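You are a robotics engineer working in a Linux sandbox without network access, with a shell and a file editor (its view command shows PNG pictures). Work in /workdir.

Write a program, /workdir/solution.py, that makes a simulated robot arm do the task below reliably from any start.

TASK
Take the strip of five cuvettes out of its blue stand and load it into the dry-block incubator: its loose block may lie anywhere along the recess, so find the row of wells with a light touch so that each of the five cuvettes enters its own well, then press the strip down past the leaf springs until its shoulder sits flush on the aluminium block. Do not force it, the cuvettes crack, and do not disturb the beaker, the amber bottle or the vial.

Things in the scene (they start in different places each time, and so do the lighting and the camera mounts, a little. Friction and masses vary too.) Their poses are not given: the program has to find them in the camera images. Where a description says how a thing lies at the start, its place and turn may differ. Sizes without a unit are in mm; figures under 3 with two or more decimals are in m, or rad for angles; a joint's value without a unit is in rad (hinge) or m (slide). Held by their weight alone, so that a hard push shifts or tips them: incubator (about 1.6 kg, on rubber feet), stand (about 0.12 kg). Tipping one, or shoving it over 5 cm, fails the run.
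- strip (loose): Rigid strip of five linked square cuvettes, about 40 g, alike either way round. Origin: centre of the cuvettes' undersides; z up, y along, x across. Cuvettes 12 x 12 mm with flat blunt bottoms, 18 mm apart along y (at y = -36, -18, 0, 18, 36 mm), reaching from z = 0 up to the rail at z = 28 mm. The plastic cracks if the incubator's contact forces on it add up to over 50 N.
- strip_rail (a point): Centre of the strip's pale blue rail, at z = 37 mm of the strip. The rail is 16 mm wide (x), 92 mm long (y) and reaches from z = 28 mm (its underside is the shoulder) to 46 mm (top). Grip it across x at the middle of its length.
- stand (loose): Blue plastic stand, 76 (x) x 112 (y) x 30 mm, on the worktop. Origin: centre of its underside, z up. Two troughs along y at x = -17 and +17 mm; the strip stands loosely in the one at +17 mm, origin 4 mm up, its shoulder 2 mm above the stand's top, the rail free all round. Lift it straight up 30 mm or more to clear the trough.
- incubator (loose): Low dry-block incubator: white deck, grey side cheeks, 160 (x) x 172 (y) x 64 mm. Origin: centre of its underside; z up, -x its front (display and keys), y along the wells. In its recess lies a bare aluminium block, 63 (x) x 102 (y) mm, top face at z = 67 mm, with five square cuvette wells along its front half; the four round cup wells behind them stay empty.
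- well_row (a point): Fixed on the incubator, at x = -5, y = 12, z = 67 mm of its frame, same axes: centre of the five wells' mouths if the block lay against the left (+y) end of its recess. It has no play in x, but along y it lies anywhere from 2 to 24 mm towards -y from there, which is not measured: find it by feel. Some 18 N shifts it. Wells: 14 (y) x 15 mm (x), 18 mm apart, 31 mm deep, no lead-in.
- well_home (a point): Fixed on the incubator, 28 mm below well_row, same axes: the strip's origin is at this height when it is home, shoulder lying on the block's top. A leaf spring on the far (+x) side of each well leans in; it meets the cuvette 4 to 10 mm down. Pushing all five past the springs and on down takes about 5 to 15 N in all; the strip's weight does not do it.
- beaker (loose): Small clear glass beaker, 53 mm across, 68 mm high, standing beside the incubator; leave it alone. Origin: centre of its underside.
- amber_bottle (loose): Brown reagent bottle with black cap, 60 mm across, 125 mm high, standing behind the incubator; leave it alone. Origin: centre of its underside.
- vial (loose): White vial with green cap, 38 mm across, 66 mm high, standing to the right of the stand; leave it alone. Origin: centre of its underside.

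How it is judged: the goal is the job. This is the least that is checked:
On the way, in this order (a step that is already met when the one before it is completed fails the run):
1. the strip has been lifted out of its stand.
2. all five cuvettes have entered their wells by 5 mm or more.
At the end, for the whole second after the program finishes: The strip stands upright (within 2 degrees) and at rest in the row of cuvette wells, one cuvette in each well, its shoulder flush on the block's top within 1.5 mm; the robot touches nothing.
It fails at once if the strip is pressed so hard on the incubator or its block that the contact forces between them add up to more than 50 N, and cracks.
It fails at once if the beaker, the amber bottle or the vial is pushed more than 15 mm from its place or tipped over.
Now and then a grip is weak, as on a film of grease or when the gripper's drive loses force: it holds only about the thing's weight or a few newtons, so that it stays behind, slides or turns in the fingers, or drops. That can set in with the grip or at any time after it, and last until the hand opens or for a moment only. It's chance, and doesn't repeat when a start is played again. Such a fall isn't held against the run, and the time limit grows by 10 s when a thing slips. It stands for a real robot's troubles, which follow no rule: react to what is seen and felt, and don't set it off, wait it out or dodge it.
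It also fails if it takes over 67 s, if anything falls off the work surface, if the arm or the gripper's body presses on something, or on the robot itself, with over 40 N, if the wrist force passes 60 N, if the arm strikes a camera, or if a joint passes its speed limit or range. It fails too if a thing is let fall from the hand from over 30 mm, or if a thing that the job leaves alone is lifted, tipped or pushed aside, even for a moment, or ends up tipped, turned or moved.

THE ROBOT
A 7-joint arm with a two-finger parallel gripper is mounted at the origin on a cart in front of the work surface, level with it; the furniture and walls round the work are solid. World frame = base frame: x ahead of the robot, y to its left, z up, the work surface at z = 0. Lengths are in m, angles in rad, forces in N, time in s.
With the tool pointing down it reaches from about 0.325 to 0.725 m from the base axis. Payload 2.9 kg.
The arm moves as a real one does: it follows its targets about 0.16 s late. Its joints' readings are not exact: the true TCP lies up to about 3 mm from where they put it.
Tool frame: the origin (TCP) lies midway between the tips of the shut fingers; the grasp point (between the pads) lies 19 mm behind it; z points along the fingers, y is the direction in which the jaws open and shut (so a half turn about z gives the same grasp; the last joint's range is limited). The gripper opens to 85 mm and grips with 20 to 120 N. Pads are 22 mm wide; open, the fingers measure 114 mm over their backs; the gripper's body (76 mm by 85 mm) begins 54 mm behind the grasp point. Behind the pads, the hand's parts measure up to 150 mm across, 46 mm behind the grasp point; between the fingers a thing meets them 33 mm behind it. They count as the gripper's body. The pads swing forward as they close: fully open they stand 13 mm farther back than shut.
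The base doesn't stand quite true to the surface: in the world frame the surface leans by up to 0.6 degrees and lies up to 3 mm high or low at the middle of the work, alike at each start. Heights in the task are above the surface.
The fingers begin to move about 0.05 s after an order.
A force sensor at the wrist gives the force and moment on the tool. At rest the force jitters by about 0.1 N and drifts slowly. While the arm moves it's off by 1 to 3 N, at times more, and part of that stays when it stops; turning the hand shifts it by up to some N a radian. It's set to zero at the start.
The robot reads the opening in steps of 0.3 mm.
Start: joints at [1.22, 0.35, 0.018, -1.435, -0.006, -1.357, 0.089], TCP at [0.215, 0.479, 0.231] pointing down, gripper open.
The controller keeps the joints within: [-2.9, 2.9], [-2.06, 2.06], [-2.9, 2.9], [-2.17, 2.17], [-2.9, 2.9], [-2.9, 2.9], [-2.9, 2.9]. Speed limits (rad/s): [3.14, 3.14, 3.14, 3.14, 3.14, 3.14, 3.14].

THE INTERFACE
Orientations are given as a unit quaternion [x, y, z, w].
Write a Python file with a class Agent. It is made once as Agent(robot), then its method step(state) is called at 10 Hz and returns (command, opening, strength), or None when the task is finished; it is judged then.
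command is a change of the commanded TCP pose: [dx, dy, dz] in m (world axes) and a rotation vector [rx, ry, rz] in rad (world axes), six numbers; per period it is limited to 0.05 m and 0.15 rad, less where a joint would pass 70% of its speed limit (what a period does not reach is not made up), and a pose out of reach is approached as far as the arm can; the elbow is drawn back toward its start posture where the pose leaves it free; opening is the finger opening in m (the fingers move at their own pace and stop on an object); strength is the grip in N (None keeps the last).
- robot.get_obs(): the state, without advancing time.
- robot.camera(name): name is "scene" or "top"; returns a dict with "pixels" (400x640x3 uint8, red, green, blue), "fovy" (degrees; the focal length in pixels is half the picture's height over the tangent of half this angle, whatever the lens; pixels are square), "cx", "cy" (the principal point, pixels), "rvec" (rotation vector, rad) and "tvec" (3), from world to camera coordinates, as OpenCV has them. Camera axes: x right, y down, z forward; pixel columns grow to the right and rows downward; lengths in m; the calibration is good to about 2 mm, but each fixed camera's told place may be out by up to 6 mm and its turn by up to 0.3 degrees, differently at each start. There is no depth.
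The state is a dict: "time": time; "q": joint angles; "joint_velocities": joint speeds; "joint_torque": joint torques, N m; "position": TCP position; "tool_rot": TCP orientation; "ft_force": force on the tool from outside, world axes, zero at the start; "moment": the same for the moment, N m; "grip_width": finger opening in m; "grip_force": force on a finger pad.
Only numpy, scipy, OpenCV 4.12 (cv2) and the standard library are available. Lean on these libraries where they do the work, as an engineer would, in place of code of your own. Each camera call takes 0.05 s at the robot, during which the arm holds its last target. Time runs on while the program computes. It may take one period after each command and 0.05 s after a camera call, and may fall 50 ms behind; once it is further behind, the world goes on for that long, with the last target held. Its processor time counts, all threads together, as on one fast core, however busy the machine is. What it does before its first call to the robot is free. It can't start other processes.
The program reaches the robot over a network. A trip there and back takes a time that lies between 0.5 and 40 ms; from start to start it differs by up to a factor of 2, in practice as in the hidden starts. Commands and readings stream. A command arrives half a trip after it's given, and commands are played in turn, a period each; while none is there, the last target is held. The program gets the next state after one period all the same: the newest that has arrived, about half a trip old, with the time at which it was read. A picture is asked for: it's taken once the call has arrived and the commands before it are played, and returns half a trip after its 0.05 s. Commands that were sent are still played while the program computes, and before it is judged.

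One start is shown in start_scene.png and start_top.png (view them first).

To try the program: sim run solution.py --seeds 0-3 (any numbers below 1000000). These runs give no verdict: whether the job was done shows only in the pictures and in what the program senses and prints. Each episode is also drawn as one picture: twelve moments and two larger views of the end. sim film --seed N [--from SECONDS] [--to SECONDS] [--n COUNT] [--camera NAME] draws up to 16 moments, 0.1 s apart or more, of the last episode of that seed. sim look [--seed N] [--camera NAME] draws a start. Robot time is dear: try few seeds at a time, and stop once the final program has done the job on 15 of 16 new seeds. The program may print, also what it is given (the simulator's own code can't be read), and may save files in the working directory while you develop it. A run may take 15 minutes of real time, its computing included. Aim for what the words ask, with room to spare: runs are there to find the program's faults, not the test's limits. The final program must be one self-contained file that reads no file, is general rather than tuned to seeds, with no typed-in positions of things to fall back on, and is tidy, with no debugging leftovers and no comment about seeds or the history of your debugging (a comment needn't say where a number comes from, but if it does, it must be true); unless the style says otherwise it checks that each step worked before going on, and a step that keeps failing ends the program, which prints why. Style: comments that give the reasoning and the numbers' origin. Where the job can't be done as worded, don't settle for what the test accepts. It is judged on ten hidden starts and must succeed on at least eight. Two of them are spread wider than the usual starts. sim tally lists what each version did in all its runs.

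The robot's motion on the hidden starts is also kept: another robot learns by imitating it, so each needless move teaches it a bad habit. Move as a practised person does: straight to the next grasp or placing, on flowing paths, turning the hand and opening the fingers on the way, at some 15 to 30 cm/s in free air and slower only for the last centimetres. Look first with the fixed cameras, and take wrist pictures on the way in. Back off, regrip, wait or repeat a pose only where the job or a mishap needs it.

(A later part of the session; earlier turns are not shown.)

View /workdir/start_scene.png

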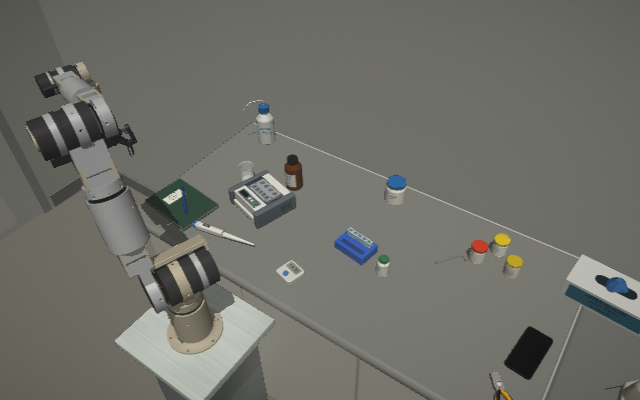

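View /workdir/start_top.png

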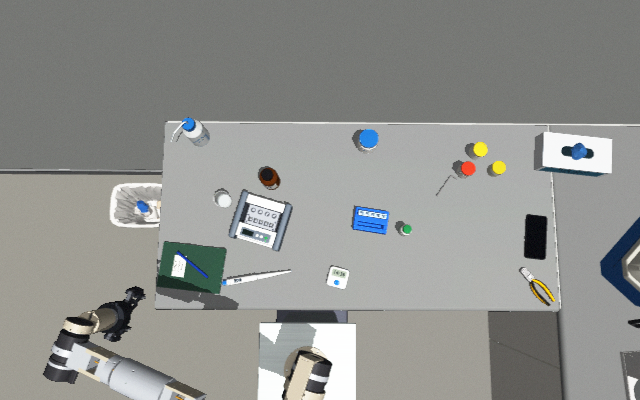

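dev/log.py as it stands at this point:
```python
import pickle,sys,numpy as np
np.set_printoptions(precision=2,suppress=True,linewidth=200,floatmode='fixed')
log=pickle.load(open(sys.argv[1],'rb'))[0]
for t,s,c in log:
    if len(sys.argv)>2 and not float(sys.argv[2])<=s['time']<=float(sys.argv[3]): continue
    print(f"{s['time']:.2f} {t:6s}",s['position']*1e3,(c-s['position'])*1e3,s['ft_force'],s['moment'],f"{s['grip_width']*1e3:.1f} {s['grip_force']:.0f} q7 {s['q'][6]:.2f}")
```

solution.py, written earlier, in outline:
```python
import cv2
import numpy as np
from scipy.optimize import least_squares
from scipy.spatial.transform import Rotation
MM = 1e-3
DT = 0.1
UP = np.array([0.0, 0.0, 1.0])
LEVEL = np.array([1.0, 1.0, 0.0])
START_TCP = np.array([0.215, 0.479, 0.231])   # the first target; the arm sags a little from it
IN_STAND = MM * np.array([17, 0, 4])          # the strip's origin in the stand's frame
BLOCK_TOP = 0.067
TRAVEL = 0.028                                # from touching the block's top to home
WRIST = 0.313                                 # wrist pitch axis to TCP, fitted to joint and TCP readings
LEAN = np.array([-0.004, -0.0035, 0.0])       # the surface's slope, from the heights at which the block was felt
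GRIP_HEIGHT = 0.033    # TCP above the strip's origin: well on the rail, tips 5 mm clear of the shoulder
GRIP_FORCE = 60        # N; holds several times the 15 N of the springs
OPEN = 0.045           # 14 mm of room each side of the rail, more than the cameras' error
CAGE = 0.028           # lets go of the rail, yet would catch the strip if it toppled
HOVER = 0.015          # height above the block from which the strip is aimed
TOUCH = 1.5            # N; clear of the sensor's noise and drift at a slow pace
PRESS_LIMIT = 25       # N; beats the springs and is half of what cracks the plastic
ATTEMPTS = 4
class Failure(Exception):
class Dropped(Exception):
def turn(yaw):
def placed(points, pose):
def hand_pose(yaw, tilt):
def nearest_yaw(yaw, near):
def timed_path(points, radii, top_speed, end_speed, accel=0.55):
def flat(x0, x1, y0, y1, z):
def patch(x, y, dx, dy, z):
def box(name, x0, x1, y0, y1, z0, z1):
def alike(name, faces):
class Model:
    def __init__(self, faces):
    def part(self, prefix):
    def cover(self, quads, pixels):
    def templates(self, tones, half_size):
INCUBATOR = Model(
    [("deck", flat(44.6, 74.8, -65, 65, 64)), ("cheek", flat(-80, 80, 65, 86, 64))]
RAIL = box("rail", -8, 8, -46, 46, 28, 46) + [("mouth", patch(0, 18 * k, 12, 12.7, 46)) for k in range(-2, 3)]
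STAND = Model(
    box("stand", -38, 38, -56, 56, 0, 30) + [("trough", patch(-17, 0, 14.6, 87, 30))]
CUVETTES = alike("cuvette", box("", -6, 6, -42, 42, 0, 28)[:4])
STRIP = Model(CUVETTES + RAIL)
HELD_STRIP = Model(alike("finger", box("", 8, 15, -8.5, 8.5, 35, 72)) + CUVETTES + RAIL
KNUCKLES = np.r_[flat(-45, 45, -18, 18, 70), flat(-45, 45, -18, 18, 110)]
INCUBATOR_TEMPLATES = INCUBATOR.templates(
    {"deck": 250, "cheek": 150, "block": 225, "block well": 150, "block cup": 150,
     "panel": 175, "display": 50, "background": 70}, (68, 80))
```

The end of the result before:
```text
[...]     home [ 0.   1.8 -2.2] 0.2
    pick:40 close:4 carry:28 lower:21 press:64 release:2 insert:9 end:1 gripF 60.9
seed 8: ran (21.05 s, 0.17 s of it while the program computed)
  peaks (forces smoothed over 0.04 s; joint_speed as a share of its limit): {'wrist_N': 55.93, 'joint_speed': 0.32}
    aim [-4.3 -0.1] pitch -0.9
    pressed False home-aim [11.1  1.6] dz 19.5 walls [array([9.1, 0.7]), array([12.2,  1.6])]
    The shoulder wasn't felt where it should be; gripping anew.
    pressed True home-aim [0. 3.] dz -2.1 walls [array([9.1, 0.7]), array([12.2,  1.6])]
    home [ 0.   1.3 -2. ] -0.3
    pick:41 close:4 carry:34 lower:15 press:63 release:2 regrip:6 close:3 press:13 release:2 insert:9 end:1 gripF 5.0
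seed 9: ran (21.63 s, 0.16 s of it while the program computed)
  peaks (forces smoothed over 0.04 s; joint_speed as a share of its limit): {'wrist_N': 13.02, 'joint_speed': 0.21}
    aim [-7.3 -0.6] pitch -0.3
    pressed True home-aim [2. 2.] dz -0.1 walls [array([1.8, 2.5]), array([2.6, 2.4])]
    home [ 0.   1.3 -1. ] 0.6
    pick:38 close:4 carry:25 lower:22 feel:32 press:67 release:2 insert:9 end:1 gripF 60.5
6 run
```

```bash
cd /workdir; python3 dev/log.py data/b8.pkl 6.5 20 | cut -c1-130; python3 dev/log.py data/b6.pkl 6.5 16 | cut -c1-130
```

```bash
cd /workdir; cat > dev/t5.py <<'E'
import sys;sys.path.insert(0,'.')
from solution import *
import pickle
log,shots,info=pickle.load(open('data/b4.pkl','rb'))
top=View(shots[0]['shot']);im=cv2.transform(top.rgb,GREY)
s,p=top.match(im,INCUBATOR_TEMPLATES,.004,np.array([.45,0,.064]),.48,np.radians(np.arange(-180,180,12)));print(s,p)
print(top.match(im,INCUBATOR_TEMPLATES,.002,np.r_[p[:2],.064],.012,p[2]+np.radians(np.arange(-8,9,2))))
cv2.imwrite('/tmp/a.png',cv2.resize(top.rgb[100:300,150:450,::-1].astype(np.uint8),None,fx=4,fy=4,interpolation=0))
E
python3 dev/t5.py
```

View /tmp/a.png

```text
6.51 carry  [441.39 -95.70 131.84] [14.66 74.24 -2.42] [ 0.49 -0.64 -0.20] [ 0.00 -0.01 -0.01] 15.7 6 q7 -1.58
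6.61 carry  [447.63 -69.18 131.83] [14.56 74.22 -2.40] [1.11 0.55 0.34] [-0.00 -0.01  0.00] 15.7 6 q7 -1.55
6.71 carry  [452.61 -42.65 131.37] [15.72 74.20 -1.94] [ 1.54 -0.21 -0.33] [ 0.00 -0.02 -0.01] 15.7 6 q7 -1.52
6.81 carry  [456.73 -16.31 132.02] [17.74 74.36 -2.59] [-1.13 -0.18 -0.06] [ 0.00  0.03 -0.00] 15.7 6 q7 -1.50
6.91 carry  [462.95  10.03 132.65] [17.66 74.52 -3.23] [-0.24  0.09  0.11] [-0.00 -0.01  0.01] 15.7 6 q7 -1.47
7.01 carry  [469.11  36.37 132.86] [17.63 74.68 -3.44] [ 0.67  0.73 -0.13] [-0.01 -0.01  0.00] 15.7 6 q7 -1.44
7.11 carry  [475.24  62.77 132.96] [17.64 74.78 -3.53] [ 0.54  0.30 -0.13] [-0.00 -0.00  0.00] 15.7 6 q7 -1.41
7.21 carry  [481.43  89.16 133.07] [17.59 74.88 -3.64] [-0.76  0.31 -0.31] [0.02 0.01 0.01] 15.7 6 q7 -1.38
7.31 carry  [487.58 115.57 133.18] [16.97 72.32 -3.75] [ 0.98  0.46 -0.98] [-0.00  0.01  0.01] 15.7 6 q7 -1.35
7.41 carry  [493.69 141.95 133.25] [15.21 64.74 -3.82] [-1.08 -0.24 -1.00] [0.01 0.01 0.01] 15.7 6 q7 -1.32
7.51 carry  [499.37 167.16 133.29] [12.69 53.19 -4.75] [0.84 0.66 0.88] [0.01 0.00 0.01] 15.7 6 q7 -1.28
7.61 carry  [503.81 190.26 133.26] [10.14 38.23 -9.09] [ 0.54  1.20 -0.35] [0.02 0.00 0.02] 15.7 6 q7 -1.25
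7.71 carry  [506.56 210.76 132.69] [  8.23  21.36 -15.72] [-0.14  0.98 -0.04] [ 0.00 -0.01  0.01] 15.7 6 q7 -1.22
7.81 carry  [510.78 223.04 129.34] [  4.12   9.53 -16.91] [1.65 0.59 0.37] [ 0.01 -0.09  0.02] 15.7 6 q7 -1.21
7.91 carry  [511.38 229.14 123.23] [  3.51   3.44 -11.80] [ 0.21  0.10 -0.61] [0.01 0.03 0.01] 15.7 6 q7 -1.20
8.01 carry  [512.40 232.72 117.30] [ 2.49 -0.14 -6.87] [ 0.14  0.78 -0.11] [ 0.04  0.00 -0.00] 15.7 6 q7 -1.19
8.11 carry  [513.72 232.50 113.90] [ 1.17  0.07 -4.47] [-0.09  0.26 -0.16] [-0.01  0.01  0.01] 15.7 6 q7 -1.19
8.21 lower  [514.87 231.71 112.16] [-3.98  0.49 -4.23] [ 0.04 -0.39 -0.31] [-0.00  0.00  0.02] 15.7 6 q7 -1.19
8.38 lower  [515.90 230.81 110.55] [-7.01  1.58 -4.13] [ 0.19  0.19 -0.78] [0.01 0.02 0.01] 15.7 6 q7 -1.19
8.48 lower  [516.75 230.79 110.34] [-8.09  1.62 -5.41] [ 0.72  0.70 -0.01] [ 0.03 -0.05 -0.02] 15.7 6 q7 -1.19
8.58 lower  [514.16 229.17 107.35] [-5.50  4.51 -3.92] [ 0.37 -0.63 -0.46] [-0.05 -0.00  0.00] 15.7 6 q7 -1.19
8.68 lower  [510.90 230.71 105.08] [-0.42  1.76 -3.15] [ 0.48  0.51 -0.49] [ 0.01  0.03 -0.00] 15.7 6 q7 -1.19
8.78 lower  [509.74 232.30 104.18] [ 1.67 -1.10 -3.75] [ 0.07  0.59 -0.37] [0.00 0.02 0.00] 15.7 6 q7 -1.19
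8.88 lower  [509.87 233.33 104.15] [ 1.43 -2.96 -5.22] [ 0.55  0.56 -0.30] [-0.01 -0.00  0.02] 15.7 6 q7 -1.20
8.98 lower  [510.51 233.43 104.08] [ 0.27 -3.14 -6.66] [0.69 0.53 0.13] [0.02 0.01 0.01] 15.7 6 q7 -1.20
9.08 lower  [511.23 232.64 102.55] [-1.03 -1.72 -5.83] [0.65 0.35 0.15] [ 0.01 -0.03 -0.00] 15.7 6 q7 -1.20
9.18 lower  [511.12 231.13 100.28] [-0.83  1.01 -4.25] [ 0.24  0.08 -0.47] [-0.01  0.01 -0.00] 15.7 6 q7 -1.20
9.28 lower  [511.22 229.80  98.59] [-1.00  3.40 -2.76] [ 0.08  0.63 -0.25] [ 0.00 -0.01  0.00] 15.7 6 q7 -1.21
9.38 lower  [511.04 229.99  97.37] [-0.68  3.06 -2.24] [0.57 0.26 0.07] [-0.00  0.00  0.01] 15.7 6 q7 -1.21
9.48 lower  [510.14 231.56  96.27] [ 0.94  0.23 -1.84] [-0.15  0.67 -0.49] [ 0.01  0.00 -0.01] 15.7 6 q7 -1.21
9.58 lower  [509.89 232.07  95.56] [ 1.39 -0.68 -1.84] [0.26 0.44 0.77] [-0.00 -0.04 -0.00] 15.7 7 q7 -1.21
9.68 lower  [509.89 231.93  94.73] [ 1.38 -0.44 -1.70] [-0.02  0.56  0.86] [ 0.03 -0.01 -0.01] 15.7 7 q7 -1.21
9.78 press  [510.09 231.37  93.95] [ 1.19  0.12 -2.42] [0.25 0.31 0.92] [ 0.03  0.02 -0.00] 15.7 7 q7 -1.21
9.88 press  [510.25 231.14  93.24] [ 1.02  0.36 -3.21] [0.22 0.33 0.81] [-0.01  0.05 -0.00] 15.7 6 q7 -1.21
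9.98 press  [510.27 231.02  92.32] [ 1.00  0.48 -3.79] [0.12 0.02 0.63] [-0.01  0.02  0.01] 15.7 6 q7 -1.21
10.08 press  [510.62 231.12  91.26] [ 0.66  0.38 -4.23] [-0.19  0.17  0.86] [-0.00  0.03  0.00] 15.7 6 q7 -1.21
10.18 press  [511.28 231.42  90.18] [ 0.00  0.07 -4.65] [-0.31  0.04  0.76] [-0.03  0.04 -0.00] 15.7 6 q7 -1.21
10.28 press  [511.83 231.77  89.17] [-0.56 -0.27 -5.14] [-1.41  0.46 12.13] [ 0.08  0.30 -0.01] 14.8 58 q7 -1.21
10.38 press  [512.40 231.97  89.11] [-1.13 -0.48 -6.58] [-1.76 -0.49 10.95] [-0.16  0.41 -0.01] 14.8 62 q7 -1.21
10.48 press  [512.75 232.06  88.96] [-1.47 -0.57 -7.93] [-3.29 -1.01 17.26] [-0.25  0.76  0.01] 14.8 63 q7 -1.22
10.58 press  [513.17 232.17  88.84] [-2.02  0.01 -8.01] [-4.48 -1.63 23.52] [-0.40  0.94 -0.03] 14.8 64 q7 -1.22
10.68 press  [513.71 232.36  88.72] [-2.68  0.51 -8.10] [-5.93 -1.52 29.08] [-0.44  1.28 -0.05] 14.8 65 q7 -1.22
10.78 press  [515.08 232.59  88.79] [-4.17  0.97 -8.36] [-3.63 -0.46 29.57] [-0.02  0.81  0.07] 14.8 65 q7 -1.23
10.88 press  [515.13 232.54  88.77] [-4.34  1.71 -8.54] [-4.39 -1.12 32.09] [-0.11  0.91  0.06] 14.8 65 q7 -1.23
10.98 press  [515.12 232.55  88.75] [-4.46  2.39 -8.72] [-4.48 -1.29 34.04] [-0.13  0.91  0.03] 14.8 65 q7 -1.23
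11.08 press  [515.09 232.56  88.70] [-4.56  3.07 -8.87] [-4.42 -1.49 35.89] [-0.12  0.90  0.05] 14.8 66 q7 -1.23
11.18 press  [515.07 232.57  88.67] [-4.65  3.74 -9.05] [-4.21 -2.07 38.02] [-0.26  0.80  0.07] 14.8 66 q7 -1.23
11.28 press  [515.11 232.60  88.64] [-4.82  4.41 -9.21] [-5.68 -2.59 39.39] [-0.39  1.16  0.06] 14.8 66 q7 -1.23
11.38 press  [515.17 232.59  88.62] [-5.00  5.10 -9.40] [-6.65 -3.42 41.03] [-0.52  1.38  0.09] 14.8 67 q7 -1.23
11.48 press  [515.39 232.65  88.64] [-5.34  5.73 -9.61] [-7.16 -3.34 41.62] [-0.50  1.41  0.07] 14.8 67 q7 -1.23
11.58 press  [515.60 232.76  88.62] [-5.68  6.32 -9.79] [-7.61 -3.43 42.66] [-0.48  1.54  0.07] 14.8 67 q7 -1.23
11.68 press  [515.75 232.77  88.60] [-5.95  6.99 -9.98] [-8.06 -4.19 44.01] [-0.62  1.59  0.07] 14.8 67 q7 -1.23
11.78 press  [516.09 232.87  88.63] [ -6.41   7.59 -10.20] [-8.39 -3.79 44.83] [-0.54  1.68  0.09] 14.8 67 q7 -1.23
11.88 press  [516.45 232.95  88.66] [ -6.89   8.20 -10.43] [-7.73 -3.79 44.40] [-0.51  1.53  0.04] 14.8 67 q7 -1.22
11.98 press  [516.93 233.18  88.68] [ -7.49   8.65 -10.65] [-6.71 -4.66 43.37] [-0.66  1.32  0.04] 14.8 67 q7 -1.22
12.08 press  [517.28 233.29  88.69] [ -7.97   9.23 -10.87] [-6.43 -4.96 43.57] [-0.69  1.27  0.01] 14.8 67 q7 -1.22
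12.18 press  [517.67 233.53  88.67] [ -8.48   9.68 -11.04] [-6.05 -5.84 42.55] [-0.79  1.15 -0.01] 14.8 67 q7 -1.22
12.28 press  [518.41 234.06  88.71] [ -9.35   9.83 -11.28] [-4.07 -5.58 40.38] [-0.76  0.70 -0.02] 14.8 66 q7 -1.22
12.38 press  [518.80 234.29  88.70] [ -9.61   8.91 -11.47] [-4.00 -6.53 41.74] [-0.88  0.82 -0.01] 14.8 67 q7 -1.22
12.48 press  [519.47 234.88  88.75] [-10.16   7.64 -11.73] [-3.10 -6.69 39.79] [-0.94  0.63  0.00] 14.8 66 q7 -1.22
12.58 press  [519.50 234.89  88.76] [-10.06   6.95 -11.93] [-4.31 -6.43 41.09] [-0.84  0.82  0.01] 14.8 67 q7 -1.22
12.68 press  [519.50 234.93  88.73] [ -9.95   6.21 -12.10] [-4.59 -6.06 41.07] [-0.82  0.87  0.02] 14.8 67 q7 -1.22
12.78 press  [519.53 234.88  88.71] [ -9.85   5.58 -12.29] [-5.15 -5.65 41.70] [-0.76  1.02  0.01] 14.8 67 q7 -1.22
12.88 press  [519.57 234.87  88.74] [ -9.77   4.89 -12.51] [-5.80 -5.25 42.17] [-0.70  1.13  0.01] 14.8 67 q7 -1.22
12.98 press  [519.58 234.90  88.72] [ -9.65   4.17 -12.69] [-6.47 -4.67 42.57] [-0.64  1.24 -0.00] 14.8 67 q7 -1.22
13.08 press  [519.60 234.87  88.73] [ -9.56   3.52 -12.90] [-6.98 -4.39 42.95] [-0.56  1.37 -0.03] 14.8 67 q7 -1.22
13.18 press  [519.64 234.83  88.74] [ -9.47   2.86 -13.11] [-7.44 -3.84 43.33] [-0.52  1.47 -0.03] 14.8 67 q7 -1.23
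13.28 press  [519.92 234.98  88.73] [ -9.63   2.03 -13.30] [-6.52 -2.68 42.63] [-0.44  1.41 -0.03] 14.8 67 q7 -1.23
13.38 press  [519.99 234.96  88.77] [ -9.57   1.36 -13.54] [-7.78 -2.96 42.77] [-0.40  1.54 -0.02] 14.8 67 q7 -1.23
13.48 press  [520.04 234.96  88.76] [ -9.50   0.66 -13.73] [-7.77 -3.30 42.52] [-0.41  1.44 -0.03] 14.8 67 q7 -1.23
13.58 press  [520.30 235.06  88.76] [ -9.64  -0.12 -13.93] [-7.33 -3.13 42.07] [-0.42  1.47 -0.02] 14.8 67 q7 -1.23
13.68 press  [520.28 235.06  88.75] [ -9.49  -0.81 -14.12] [-7.75 -2.95 43.55] [-0.41  1.54 -0.04] 14.8 67 q7 -1.23
13.78 press  [520.28 235.07  88.73] [ -9.37  -1.51 -14.30] [-7.89 -3.01 43.90] [-0.42  1.53 -0.03] 14.8 67 q7 -1.23
13.88 press  [520.30 235.11  88.73] [ -9.27  -2.24 -14.51] [-8.13 -3.24 44.25] [-0.47  1.60 -0.03] 14.8 67 q7 -1.23
13.98 press  [520.30 235.09  88.71] [ -9.14  -2.91 -14.69] [-8.41 -3.39 44.66] [-0.50  1.65 -0.03] 14.8 67 q7 -1.23
14.08 press  [520.74 235.25  88.76] [ -9.47  -3.75 -14.93] [-7.67 -2.69 43.35] [-0.42  1.50 -0.01] 14.8 67 q7 -1.23
14.18 press  [520.78 235.23  88.72] [ -9.38  -4.42 -15.10] [-7.67 -2.89 44.57] [-0.45  1.53 -0.03] 14.8 67 q7 -1.23
14.28 press  [520.74 235.24  88.71] [ -9.22  -5.12 -15.28] [-7.77 -2.99 45.83] [-0.47  1.54 -0.03] 14.8 67 q7 -1.23
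14.38 press  [520.80 235.19  88.73] [ -9.16  -5.76 -15.50] [-8.60 -1.93 47.60] [-0.30  1.70 -0.03] 14.8 68 q7 -1.23
14.48 press  [520.80 235.20  88.67] [ -9.03  -6.46 -15.64] [-9.25 -1.22 49.20] [-0.20  1.82 -0.03] 14.8 68 q7 -1.23
14.58 press  [520.82 235.18  88.67] [ -8.92  -7.13 -15.85] [-9.94 -0.49 50.85] [-0.10  1.94 -0.03] 14.8 68 q7 -1.23
14.68 press  [520.82 235.19  88.63] [ -8.80  -7.83 -16.01] [-10.73  -0.50  52.72] [-0.08  1.99 -0.07] 14.8 68 q7 -1.23
14.78 press  [521.14 235.28  88.64] [ -9.00  -8.61 -16.21] [-10.18  -0.23  52.69] [-0.06  2.00 -0.10] 14.8 68 q7 -1.24
14.88 press  [521.38 235.29  88.62] [ -9.53  -7.01 -16.19] [-10.24  -0.36  54.43] [-0.08  1.93 -0.09] 14.8 69 q7 -1.24
14.98 press  [521.63 235.29  88.63] [-10.06  -5.40 -16.20] [-9.75  0.23 54.87] [ 0.01  1.90 -0.07] 14.8 69 q7 -1.24
15.08 press  [521.64 235.30  88.64] [-10.37  -3.80 -16.21] [-9.63 -0.41 54.58] [-0.08  1.83 -0.06] 14.8 69 q7 -1.24
15.18 press  [521.62 235.33  88.65] [-10.75  -3.82 -15.22] [-9.52 -0.28 54.32] [-0.06  1.82 -0.03] 14.8 69 q7 -1.24
15.28 press  [521.62 235.31  88.64] [-11.14  -3.79 -14.22] [-8.51 -0.29 53.26] [-0.08  1.64  0.00] 14.8 68 q7 -1.24
15.38 press  [521.58 235.32  88.65] [-11.51  -3.78 -13.22] [-8.19 -0.14 53.16] [-0.05  1.54  0.00] 14.8 68 q7 -1.24
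15.48 press  [521.58 235.27  88.64] [-11.90  -3.71 -12.21] [-7.94 -0.01 52.94] [-0.01  1.47  0.02] 14.8 68 q7 -1.24
15.58 press  [521.59 235.27  88.68] [-12.32  -3.65 -11.25] [-7.52  0.25 52.10] [0.07 1.39 0.01] 14.8 68 q7 -1.24
15.68 press  [521.52 235.30  88.70] [-12.64  -3.64 -10.28] [-6.22  0.20 47.69] [0.04 1.15 0.00] 14.8 68 q7 -1.24
15.78 press  [521.45 235.27  88.76] [-12.97  -3.59  -9.33] [-4.87 -0.18 42.63] [ 0.05  0.89 -0.01] 14.8 67 q7 -1.24
15.88 press  [521.42 235.29  88.83] [-13.20  -3.61  -8.40] [-3.27 -0.32 37.67] [0.02 0.60 0.02] 14.8 66 q7 -1.24
15.98 press  [521.36 235.26  88.91] [-13.20  -3.52  -7.76] [-0.75  0.32 31.96] [0.14 0.11 0.01] 14.8 65 q7 -1.24
16.08 release [521.30 235.26  88.93] [-13.14  -3.52   0.04] [-0.25  0.20 30.13] [0.13 0.00 0.02] 14.8 65 q7 -1.24
16.27 release [520.18 235.04  88.11] [-12.03  -3.30   0.86] [5.84 2.08 7.76] [ 0.14 -0.43 -0.00] 17.2 0 q7 -1.24
16.37 regrip [508.64 233.35  83.23] [-0.25 -0.76  5.25] [ 1.89 -0.99  4.47] [-0.11 -0.07  0.00] 27.9 0 q7 -1.24
16.47 regrip [506.25 231.77  83.28] [2.38 1.65 4.72] [-1.24 -0.23  0.03] [-0.07  0.10  0.00] 27.9 0 q7 -1.23
16.57 regrip [506.45 231.33  84.22] [2.18 2.09 3.77] [-0.01 -0.05  0.02] [-0.02  0.02 -0.01] 27.9 0 q7 -1.23
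16.67 regrip [507.24 231.27  85.47] [1.39 2.15 2.52] [ 0.28  0.28 -0.05] [-0.01 -0.00  0.00] 27.9 0 q7 -1.23
16.77 regrip [508.14 231.47  86.63] [0.49 1.95 1.37] [0.22 0.44 0.08] [-0.02 -0.02 -0.00] 27.9 0 q7 -1.23
16.87 regrip [508.46 231.90  87.35] [0.17 1.52 0.65] [ 0.27  0.08 -0.07] [-0.01 -0.01 -0.00] 27.9 0 q7 -1.23
16.97 close  [508.56 232.36  87.78] [0.07 1.07 0.21] [ 0.25  0.36 -0.02] [-0.01  0.01 -0.02] 27.9 0 q7 -1.23
17.07 close  [508.40 233.11  87.97] [0.23 0.31 0.03] [0.24 0.36 0.28] [-0.00 -0.00 -0.01] 25.5 0 q7 -1.23
17.17 close  [509.67 233.58  88.60] [-1.04 -0.16 -0.60] [1.24 0.83 0.22] [ 0.11 -0.23 -0.10] 14.3 61 q7 -1.22
17.27 press  [509.63 233.62  88.60] [-0.89 -0.13 -2.80] [1.37 0.42 0.70] [-0.02 -0.24 -0.11] 14.3 61 q7 -1.22
17.37 press  [509.64 233.58  88.63] [-0.72 -0.03 -5.03] [2.36 0.44 0.03] [ 0.02 -0.44 -0.15] 14.3 61 q7 -1.22
17.47 press  [509.64 233.65  88.65] [-0.52 -0.06 -7.25] [2.51 0.11 0.10] [-0.05 -0.48 -0.19] 14.3 61 q7 -1.23
17.57 press  [509.69 233.69  88.64] [-0.47 -0.12 -9.44] [ 1.22 -0.73  1.19] [-0.23 -0.22 -0.17] 14.3 61 q7 -1.23
17.67 press  [509.80 233.87  88.34] [ -0.64  -0.33 -11.24] [-0.57 -0.71  3.73] [-0.24  0.16 -0.13] 14.3 61 q7 -1.23
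17.77 press  [509.81 234.61  85.48] [ -0.75  -1.03 -10.39] [-1.30  0.15  4.63] [-0.12  0.38 -0.14] 14.3 61 q7 -1.23
17.87 press  [510.17 234.91  82.08] [-1.09 -1.23 -9.19] [0.23 0.77 1.23] [ 0.03 -0.01 -0.26] 14.3 61 q7 -1.23
17.97 press  [510.15 235.03  78.64] [-1.01 -1.33 -7.95] [ 0.90 -0.12  0.65] [-0.01 -0.03 -0.08] 16.0 5 q7 -1.23
18.07 press  [510.16 235.09  75.88] [-0.88 -1.30 -7.39] [1.75 0.75 2.08] [ 0.10 -0.19 -0.29] 14.6 63 q7 -1.23
18.17 press  [510.14 235.02  73.47] [-0.64 -1.16 -7.18] [2.78 0.42 2.28] [ 0.08 -0.41 -0.33] 14.6 63 q7 -1.23
18.27 press  [510.09 234.99  71.07] [-0.29 -1.07 -5.72] [3.78 0.49 1.89] [ 0.10 -0.57 -0.31] 14.6 63 q7 -1.23
18.37 press  [510.12 234.80  68.78] [-0.02 -0.75 -4.34] [3.75 1.21 2.15] [ 0.22 -0.63 -0.33] 14.6 63 q7 -1.23
18.47 press  [510.14 234.63  67.41] [ 0.15 -0.44 -3.42] [2.44 1.25 6.75] [ 0.10 -0.41 -0.35] 14.6 63 q7 -1.23
18.57 release [510.19 234.63  67.28] [ 0.10 -0.45  0.00] [ 0.19  0.96 14.69] [ 0.01  0.09 -0.33] 14.6 65 q7 -1.23
18.67 release [510.15 234.63  66.86] [ 0.14 -0.45  0.42] [1.19 0.28 3.63] [-0.02 -0.01  0.00] 16.9 0 q7 -1.23
18.77 insert [507.35 233.48  65.26] [2.94 0.71 4.24] [-9.72 -1.32  8.89] [-0.21  1.69  0.01] 31.5 5 q7 -1.23
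18.87 insert [507.47 234.33  65.27] [ 2.82 -0.14 10.79] [ 0.31 -0.51 -0.61] [-0.07 -0.02  0.00] 44.5 0 q7 -1.23
18.97 insert [507.75 234.59  65.35] [ 2.54 -0.40 21.64] [ 0.43  0.50 -0.00] [ 0.03 -0.01  0.01] 45.1 0 q7 -1.23
19.07 insert [506.48 233.74  66.88] [ 3.81  0.45 35.40] [-0.26 -0.05 -0.87] [0.01 0.02 0.01] 45.1 0 q7 -1.23
19.17 insert [507.71 233.73  75.99] [ 2.58  0.45 41.59] [-0.15  0.09 -0.34] [0.01 0.01 0.01] 45.1 0 q7 -1.23
19.27 insert [509.17 233.55  89.83] [ 1.12  0.64 38.68] [ 0.43  0.33 -0.22] [-0.00 -0.01 -0.01] 45.1 0 q7 -1.23
19.37 insert [510.30 233.09 105.06] [-0.01  1.10 30.02] [0.95 0.41 0.55] [-0.00 -0.01 -0.00] 45.1 0 q7 -1.23
19.47 insert [510.66 232.68 118.28] [-0.37  1.51 19.00] [0.38 0.43 0.84] [-0.02  0.01  0.00] 45.1 0 q7 -1.23
19.57 insert [510.58 233.36 128.07] [-0.29  0.83  9.21] [ 0.42  0.29 -0.23] [0.01 0.02 0.00] 45.1 0 q7 -1.23
19.67 end    [510.36 233.77 133.69] [-0.07  0.42  3.59] [0.18 0.49 0.80] [-0.00  0.01 -0.01] 45.1 0 q7 -1.23
6.53 carry  [580.83  84.41 133.63] [ -3.21  19.51 -14.45] [-0.86  1.59 -0.75] [ 0.13  0.01 -0.02] 14.3 60 q7 -1.29
6.63 carry  [580.03  95.77 132.82] [ -2.45   8.63 -18.29] [-0.62  0.03 -0.51] [ 0.04  0.01 -0.02] 14.3 60 q7 -1.27
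6.73 carry  [579.34 102.24 129.31] [ -1.75   2.16 -15.78] [0.24 0.92 0.36] [ 0.03 -0.01  0.01] 14.3 60 q7 -1.25
6.83 carry  [578.37 104.16 122.70] [ -0.79   0.25 -10.17] [ 0.07  0.35 -0.33] [ 0.02  0.01 -0.03] 14.3 60 q7 -1.25
6.93 carry  [577.99 104.33 118.11] [-0.41  0.07 -6.58] [-0.16  0.16  0.04] [ 0.01  0.01 -0.01] 14.3 60 q7 -1.24
7.03 lower  [577.83 104.34 115.36] [-3.97 -2.86 -5.33] [-0.54  0.29 -0.19] [-0.01  0.01 -0.01] 14.3 60 q7 -1.24
7.21 lower  [577.52 104.11 112.62] [-5.00 -2.49 -4.09] [-0.14 -0.08 -0.09] [ 0.00 -0.00 -0.02] 14.3 60 q7 -1.24
7.31 lower  [575.51 103.05 109.84] [-1.79 -0.58 -2.80] [-0.31  0.33  0.06] [-0.01 -0.00 -0.00] 14.3 60 q7 -1.24
7.41 lower  [573.38 101.73 106.89] [ 2.05  1.80 -1.36] [-0.27 -0.01 -0.08] [ 0.00  0.02 -0.01] 14.3 60 q7 -1.24
7.51 lower  [573.28 100.89 105.84] [ 2.24  3.32 -1.81] [-0.40 -0.11 -0.48] [-0.01  0.01  0.00] 14.3 60 q7 -1.24
7.61 lower  [574.19 100.38 105.82] [ 0.60  4.23 -3.29] [-0.31 -0.24 -0.30] [-0.02  0.01 -0.00] 14.3 60 q7 -1.24
7.71 lower  [575.09 100.08 105.82] [-1.02  4.66 -4.79] [-0.18 -0.03 -0.05] [-0.02  0.01  0.00] 14.3 60 q7 -1.24
7.81 lower  [575.95 101.72 105.73] [-2.57  1.82 -6.20] [-0.18  0.14 -0.23] [ 0.01  0.00 -0.00] 14.3 60 q7 -1.24
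7.91 lower  [575.60 102.58 104.64] [-1.94  0.27 -5.81] [-0.27  0.03 -0.21] [ 0.00  0.02 -0.01] 14.3 60 q7 -1.24
8.01 lower  [574.73 103.02 102.89] [-0.37 -0.51 -4.76] [-0.15  0.01 -0.25] [-0.00 -0.00 -0.00] 14.3 60 q7 -1.24
8.11 lower  [574.09 102.96 101.02] [ 0.77 -0.42 -3.59] [-0.42 -0.09 -0.01] [-0.02  0.00 -0.01] 14.3 60 q7 -1.24
8.21 lower  [574.09 103.32  99.65] [ 0.77 -1.07 -2.42] [-0.39 -0.10 -0.12] [-0.00 -0.00 -0.00] 14.3 60 q7 -1.24
8.31 feel   [574.17 103.38  99.22] [0.06 1.24 0.15] [-0.26 -0.37  5.81] [-0.00  0.04 -0.03] 14.3 61 q7 -1.24
8.41 feel   [574.21 103.33  99.14] [-0.17  2.33  0.37] [-0.36 -0.08  7.27] [ 0.05  0.04 -0.01] 14.3 61 q7 -1.24
8.51 feel   [574.20 103.38  99.16] [-0.15  2.26  0.38] [-0.21 -0.68  7.37] [-0.06  0.01 -0.01] 14.3 61 q7 -1.24
8.61 feel   [574.20 103.42  99.18] [-0.16  2.21  0.39] [-0.01 -1.06  7.42] [-0.16 -0.02 -0.02] 14.3 61 q7 -1.24
8.71 feel   [574.19 103.55  99.18] [-0.14  2.00  0.45] [ 0.08 -1.29  7.81] [-0.23 -0.03  0.02] 14.3 61 q7 -1.24
8.81 feel   [574.14 103.77  99.18] [-0.06  1.62  0.46] [-0.06 -1.28  7.87] [-0.21 -0.03 -0.01] 14.3 61 q7 -1.24
8.91 feel   [574.10 103.96  99.21] [0.01 1.30 0.50] [-0.25 -1.58  8.45] [-0.23  0.04 -0.00] 14.3 61 q7 -1.24
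9.01 feel   [574.10 104.18  99.15] [ 0.20 -0.25  0.50] [-0.13 -1.37  8.73] [-0.25  0.06 -0.01] 14.3 61 q7 -1.24
9.11 feel   [574.11 104.42  99.16] [ 0.39 -1.82  0.50] [-0.32 -1.44  8.62] [-0.23  0.08 -0.00] 14.3 61 q7 -1.24
9.21 feel   [574.18 104.43  99.14] [ 0.49 -3.03  0.50] [-0.63 -0.82  9.01] [-0.06  0.14 -0.02] 14.3 61 q7 -1.24
9.31 feel   [574.22 104.31  99.08] [ 0.64 -4.01  0.50] [-0.85  0.47  9.35] [ 0.23  0.22 -0.01] 14.3 61 q7 -1.24
9.41 feel   [574.24 104.31  99.06] [ 0.79 -5.03  0.50] [-0.80  0.04  9.48] [ 0.15  0.24 -0.01] 14.3 61 q7 -1.24
9.51 feel   [574.25 104.29  99.05] [ 0.88 -5.50  0.50] [-1.08  0.14  9.57] [ 0.16  0.28 -0.02] 14.3 61 q7 -1.24
9.61 feel   [574.32 104.22  99.02] [ 0.76 -5.44  0.50] [-0.14 -0.11  8.76] [ 0.17  0.11 -0.01] 14.3 61 q7 -1.24
9.71 feel   [574.40 104.16  98.96] [ 0.65 -5.40  0.50] [-0.26  0.54  8.42] [ 0.27  0.06 -0.02] 14.3 61 q7 -1.24
9.81 feel   [574.40 104.17  98.96] [ 0.64 -5.40  0.50] [-0.27  0.37  8.85] [0.24 0.09 0.00] 14.3 61 q7 -1.24
9.91 feel   [574.39 104.17  98.94] [ 0.66 -5.40  0.50] [-0.47  0.21  8.97] [0.23 0.13 0.01] 14.3 61 q7 -1.24
10.01 feel   [574.41 104.14  98.91] [ 0.64 -5.37  0.50] [-0.66  0.21  9.12] [0.20 0.16 0.00] 14.3 61 q7 -1.24
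10.11 feel   [574.42 104.13  98.89] [ 0.63 -5.36  0.50] [-0.87  0.50  9.28] [ 0.27  0.21 -0.01] 14.3 61 q7 -1.24
10.21 feel   [574.48 104.17  98.92] [ 1.65 -5.65  0.50] [-0.95 -0.02  9.28] [0.18 0.24 0.01] 14.3 61 q7 -1.24
10.31 feel   [574.50 104.16  98.92] [ 2.67 -5.38  0.50] [-1.18 -0.03  9.47] [ 0.20  0.27 -0.02] 14.3 61 q7 -1.24
10.41 feel   [574.52 104.14  98.89] [ 3.53 -5.14  0.50] [-1.32  0.17  9.54] [ 0.23  0.30 -0.01] 14.3 61 q7 -1.24
10.51 feel   [574.68 104.11  98.85] [ 3.28 -5.14  0.50] [-1.44 -0.00  8.24] [ 0.13  0.29 -0.00] 14.3 61 q7 -1.24
10.61 feel   [575.63 103.96  98.56] [ 1.73 -5.13 -0.04] [-1.28 -0.04  4.56] [0.21 0.20 0.01] 14.3 61 q7 -1.26
10.71 feel   [575.88 103.51  97.71] [-0.10  0.13  0.31] [-0.48 -0.40  0.14] [-0.03  0.02 -0.01] 14.3 60 q7 -1.25
10.81 feel   [576.11 102.32  97.41] [-0.17  0.13  0.11] [-0.70  0.92 -0.33] [ 0.25  0.05 -0.01] 14.3 60 q7 -1.25
10.91 press  [576.46 102.34  97.14] [-0.51  0.11 -1.12] [-0.69  0.30 -0.12] [ 0.03  0.03 -0.02] 14.3 60 q7 -1.23
11.01 press  [576.18 102.30  96.88] [-0.23  0.15 -2.36] [-0.41  0.45 -0.10] [ 0.07  0.02 -0.01] 14.3 60 q7 -1.23
11.11 press  [575.84 102.32  96.45] [ 0.11  0.13 -3.43] [-0.44  0.20  0.04] [ 0.07  0.00 -0.02] 14.3 60 q7 -1.23
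11.21 press  [575.99 102.32  95.96] [-0.04  0.13 -4.44] [-0.12  0.05 -0.11] [ 0.04 -0.01  0.00] 14.3 60 q7 -1.23
11.31 press  [576.12 102.33  95.41] [-0.17  0.12 -5.38] [-0.05 -0.06 -0.21] [ 0.01 -0.01 -0.01] 14.3 60 q7 -1.23
11.41 press  [576.31 102.32  94.82] [-0.37  0.13 -6.30] [-0.36 -0.02 -0.07] [-0.01  0.00 -0.01] 14.3 60 q7 -1.23
11.51 press  [575.95 102.27  93.45] [-0.00  0.17 -6.42] [-0.43  0.33  0.31] [ 0.08  0.05 -0.02] 14.3 60 q7 -1.23
11.61 press  [575.26 102.37  91.31] [ 0.68  0.08 -5.78] [-1.05  0.39  0.80] [ 0.02  0.23 -0.03] 14.3 60 q7 -1.23
11.71 press  [574.91 102.48  89.36] [ 1.04 -0.03 -5.34] [-2.34  0.00  3.38] [ 0.00  0.53 -0.10] 14.3 61 q7 -1.23
11.81 press  [574.95 102.55  87.70] [ 0.99 -0.10 -5.17] [-3.50 -0.08  4.45] [ 0.00  0.73 -0.10] 14.3 61 q7 -1.23
11.91 press  [575.03 102.90  85.90] [ 0.96  0.25 -3.58] [-4.09 -0.09  5.23] [-0.03  0.84 -0.11] 14.3 61 q7 -1.23
12.01 press  [575.09 103.21  84.68] [ 0.96  0.64 -2.55] [-4.12 -0.38  1.86] [-0.03  0.75 -0.11] 14.3 60 q7 -1.23
12.11 press  [575.07 103.52  82.84] [ 1.02  1.03 -0.92] [-3.72  0.03  1.53] [ 0.02  0.74 -0.13] 14.3 60 q7 -1.23
12.21 press  [575.10 103.74  82.22] [ 1.05  1.50 -0.50] [-4.07 -0.52  1.38] [-0.10  0.80 -0.14] 14.3 60 q7 -1.23
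12.31 press  [575.11 103.97  81.89] [ 1.08  1.97 -0.36] [-4.30 -0.44  1.40] [-0.08  0.90 -0.13] 14.3 60 q7 -1.23
12.41 press  [575.13 104.08  81.56] [ 1.11  2.55 -0.23] [-4.82 -0.12  1.40] [-0.04  0.97 -0.11] 14.3 60 q7 -1.23
12.51 press  [575.16 104.29  81.31] [ 1.13  3.05 -0.19] [-4.83 -0.53  1.58] [-0.10  0.99 -0.09] 14.3 60 q7 -1.23
12.61 press  [575.13 104.30  81.05] [ 1.21  3.73 -0.13] [-5.02 -1.18  1.75] [-0.18  1.06 -0.08] 14.3 60 q7 -1.23
12.71 press  [575.14 104.28  80.73] [ 1.25  4.46 -0.01] [-5.46 -0.94  1.58] [-0.16  1.13 -0.07] 14.3 60 q7 -1.23
12.81 press  [575.14 104.29  80.43] [1.30 5.14 0.09] [-5.40 -0.98  1.52] [-0.18  1.13 -0.08] 14.3 60 q7 -1.22
12.91 press  [575.08 104.33  80.07] [1.41 5.80 0.25] [-5.41 -0.86  1.36] [-0.16  1.14 -0.08] 14.3 60 q7 -1.22
13.01 press  [575.03 104.31  79.72] [1.51 6.52 0.41] [-5.51 -0.85  1.30] [-0.17  1.15 -0.06] 14.3 60 q7 -1.22
13.11 press  [575.04 104.31  79.41] [1.55 7.22 0.52] [-5.42 -0.93  1.40] [-0.18  1.15 -0.06] 14.3 60 q7 -1.22
13.21 press  [575.05 104.34  79.13] [1.59 7.88 0.60] [-5.24 -1.09  1.30] [-0.22  1.16 -0.06] 14.3 60 q7 -1.22
13.31 press  [575.04 104.36  78.88] [1.65 8.57 0.64] [-5.08 -1.97  1.56] [-0.35  1.09 -0.05] 14.3 60 q7 -1.22
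13.41 press  [574.98 104.42  78.62] [1.76 9.20 0.70] [-4.92 -2.45  1.68] [-0.45  1.02 -0.07] 14.3 60 q7 -1.22
13.51 press  [575.01 104.44  78.34] [1.78 9.88 0.79] [-5.06 -2.96  1.68] [-0.61  1.07 -0.06] 14.3 60 q7 -1.22
13.61 press  [575.00 104.43  78.07] [ 1.84 10.59  0.86] [-5.00 -3.08  1.89] [-0.62  1.05 -0.07] 14.3 60 q7 -1.21
13.71 press  [575.00 104.45  77.83] [ 1.89 11.26  0.89] [-5.00 -3.23  1.81] [-0.63  1.03 -0.04] 14.3 60 q7 -1.21
13.81 press  [574.96 104.46  77.55] [ 1.98 11.96  0.98] [-4.77 -3.25  1.99] [-0.64  1.01 -0.03] 14.3 60 q7 -1.21
13.91 press  [574.94 104.48  77.28] [ 2.04 12.63  1.05] [-4.71 -3.38  2.03] [-0.65  0.97 -0.01] 14.3 60 q7 -1.21
14.01 press  [574.94 104.48  77.04] [ 2.10 13.33  1.09] [-4.55 -3.27  1.88] [-0.62  0.95 -0.03] 14.3 60 q7 -1.21
14.11 press  [574.95 104.47  76.85] [ 2.14 14.04  1.08] [-5.43 -3.21  1.93] [-0.63  1.11 -0.01] 14.3 60 q7 -1.21
14.21 press  [574.96 104.49  76.65] [ 2.17 14.72  1.08] [-5.40 -3.62  2.01] [-0.75  1.12 -0.02] 14.3 60 q7 -1.21
14.31 press  [574.97 104.55  76.42] [ 2.22 15.36  1.10] [-5.88 -4.26  2.13] [-0.89  1.21 -0.02] 14.3 60 q7 -1.21
14.41 press  [575.00 104.55  76.19] [ 2.14 14.66  1.14] [-6.29 -4.80  2.19] [-1.00  1.27 -0.03] 14.3 60 q7 -1.21
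14.51 press  [575.04 104.55  75.97] [ 2.05 13.96  1.15] [-6.46 -4.95  2.27] [-1.03  1.33 -0.03] 14.3 60 q7 -1.21
14.61 press  [575.01 104.56  75.86] [ 2.03 13.25  1.06] [-6.30 -4.96  2.26] [-0.99  1.30 -0.02] 14.3 60 q7 -1.21
14.71 press  [575.05 104.54  75.84] [ 1.94 12.57  0.88] [-6.30 -4.94  2.36] [-1.02  1.30 -0.04] 14.3 60 q7 -1.21
14.81 press  [575.02 104.57  75.84] [ 1.92 11.85  0.69] [-6.31 -4.94  2.33] [-1.01  1.29 -0.03] 14.3 60 q7 -1.21
14.91 press  [575.06 104.58  75.79] [ 1.83 11.13  0.54] [-7.06 -5.01  2.16] [-1.04  1.46 -0.04] 14.3 60 q7 -1.21
15.01 press  [575.74 105.15  75.76] [1.10 9.87 0.36] [-5.25 -4.19  1.14] [-0.88  1.10 -0.04] 14.3 60 q7 -1.21
15.11 press  [575.81 105.20  75.73] [0.98 9.12 0.19] [-5.89 -4.23  1.56] [-0.91  1.21 -0.06] 14.3 60 q7 -1.21
15.21 press  [575.83 105.15  75.67] [0.91 8.47 0.05] [-6.45 -3.48  1.33] [-0.72  1.36 -0.04] 14.3 60 q7 -1.21
15.31 press  [575.91 105.14  75.62] [ 0.78  7.79 -0.09] [-6.98 -3.06  1.47] [-0.58  1.45 -0.04] 14.3 60 q7 -1.21
15.41 press  [576.10 105.08  75.58] [ 0.54  7.15 -0.26] [-7.03 -2.73  1.43] [-0.60  1.51 -0.03] 14.3 60 q7 -1.21
15.51 press  [576.31 105.05  75.53] [ 0.28  6.48 -0.41] [-7.24 -2.89  1.38] [-0.60  1.55 -0.06] 14.3 60 q7 -1.21
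15.61 press  [576.50 105.05  75.46] [ 0.04  5.78 -0.54] [-7.49 -2.80  1.35] [-0.59  1.57 -0.04] 14.3 60 q7 -1.21
15.71 press  [576.69 104.99  75.37] [-0.20  5.14 -0.64] [-7.25 -2.62  1.90] [-0.57  1.53 -0.05] 14.3 60 q7 -1.22
15.81 press  [576.67 104.98  75.02] [-0.23  4.45 -0.50] [-6.99 -2.60  1.78] [-0.55  1.48 -0.05] 14.3 60 q7 -1.22
15.91 press  [576.60 104.97  74.71] [-0.21  3.76 -0.39] [-6.74 -2.50  1.62] [-0.54  1.47 -0.06] 14.3 60 q7 -1.22
```

```text
1.0 [-0.16812054 -0.01292261 -0.83775804]
(1.0146752771333922e-08, array([-0.16604242, -0.02162212, -0.87266463]))
```

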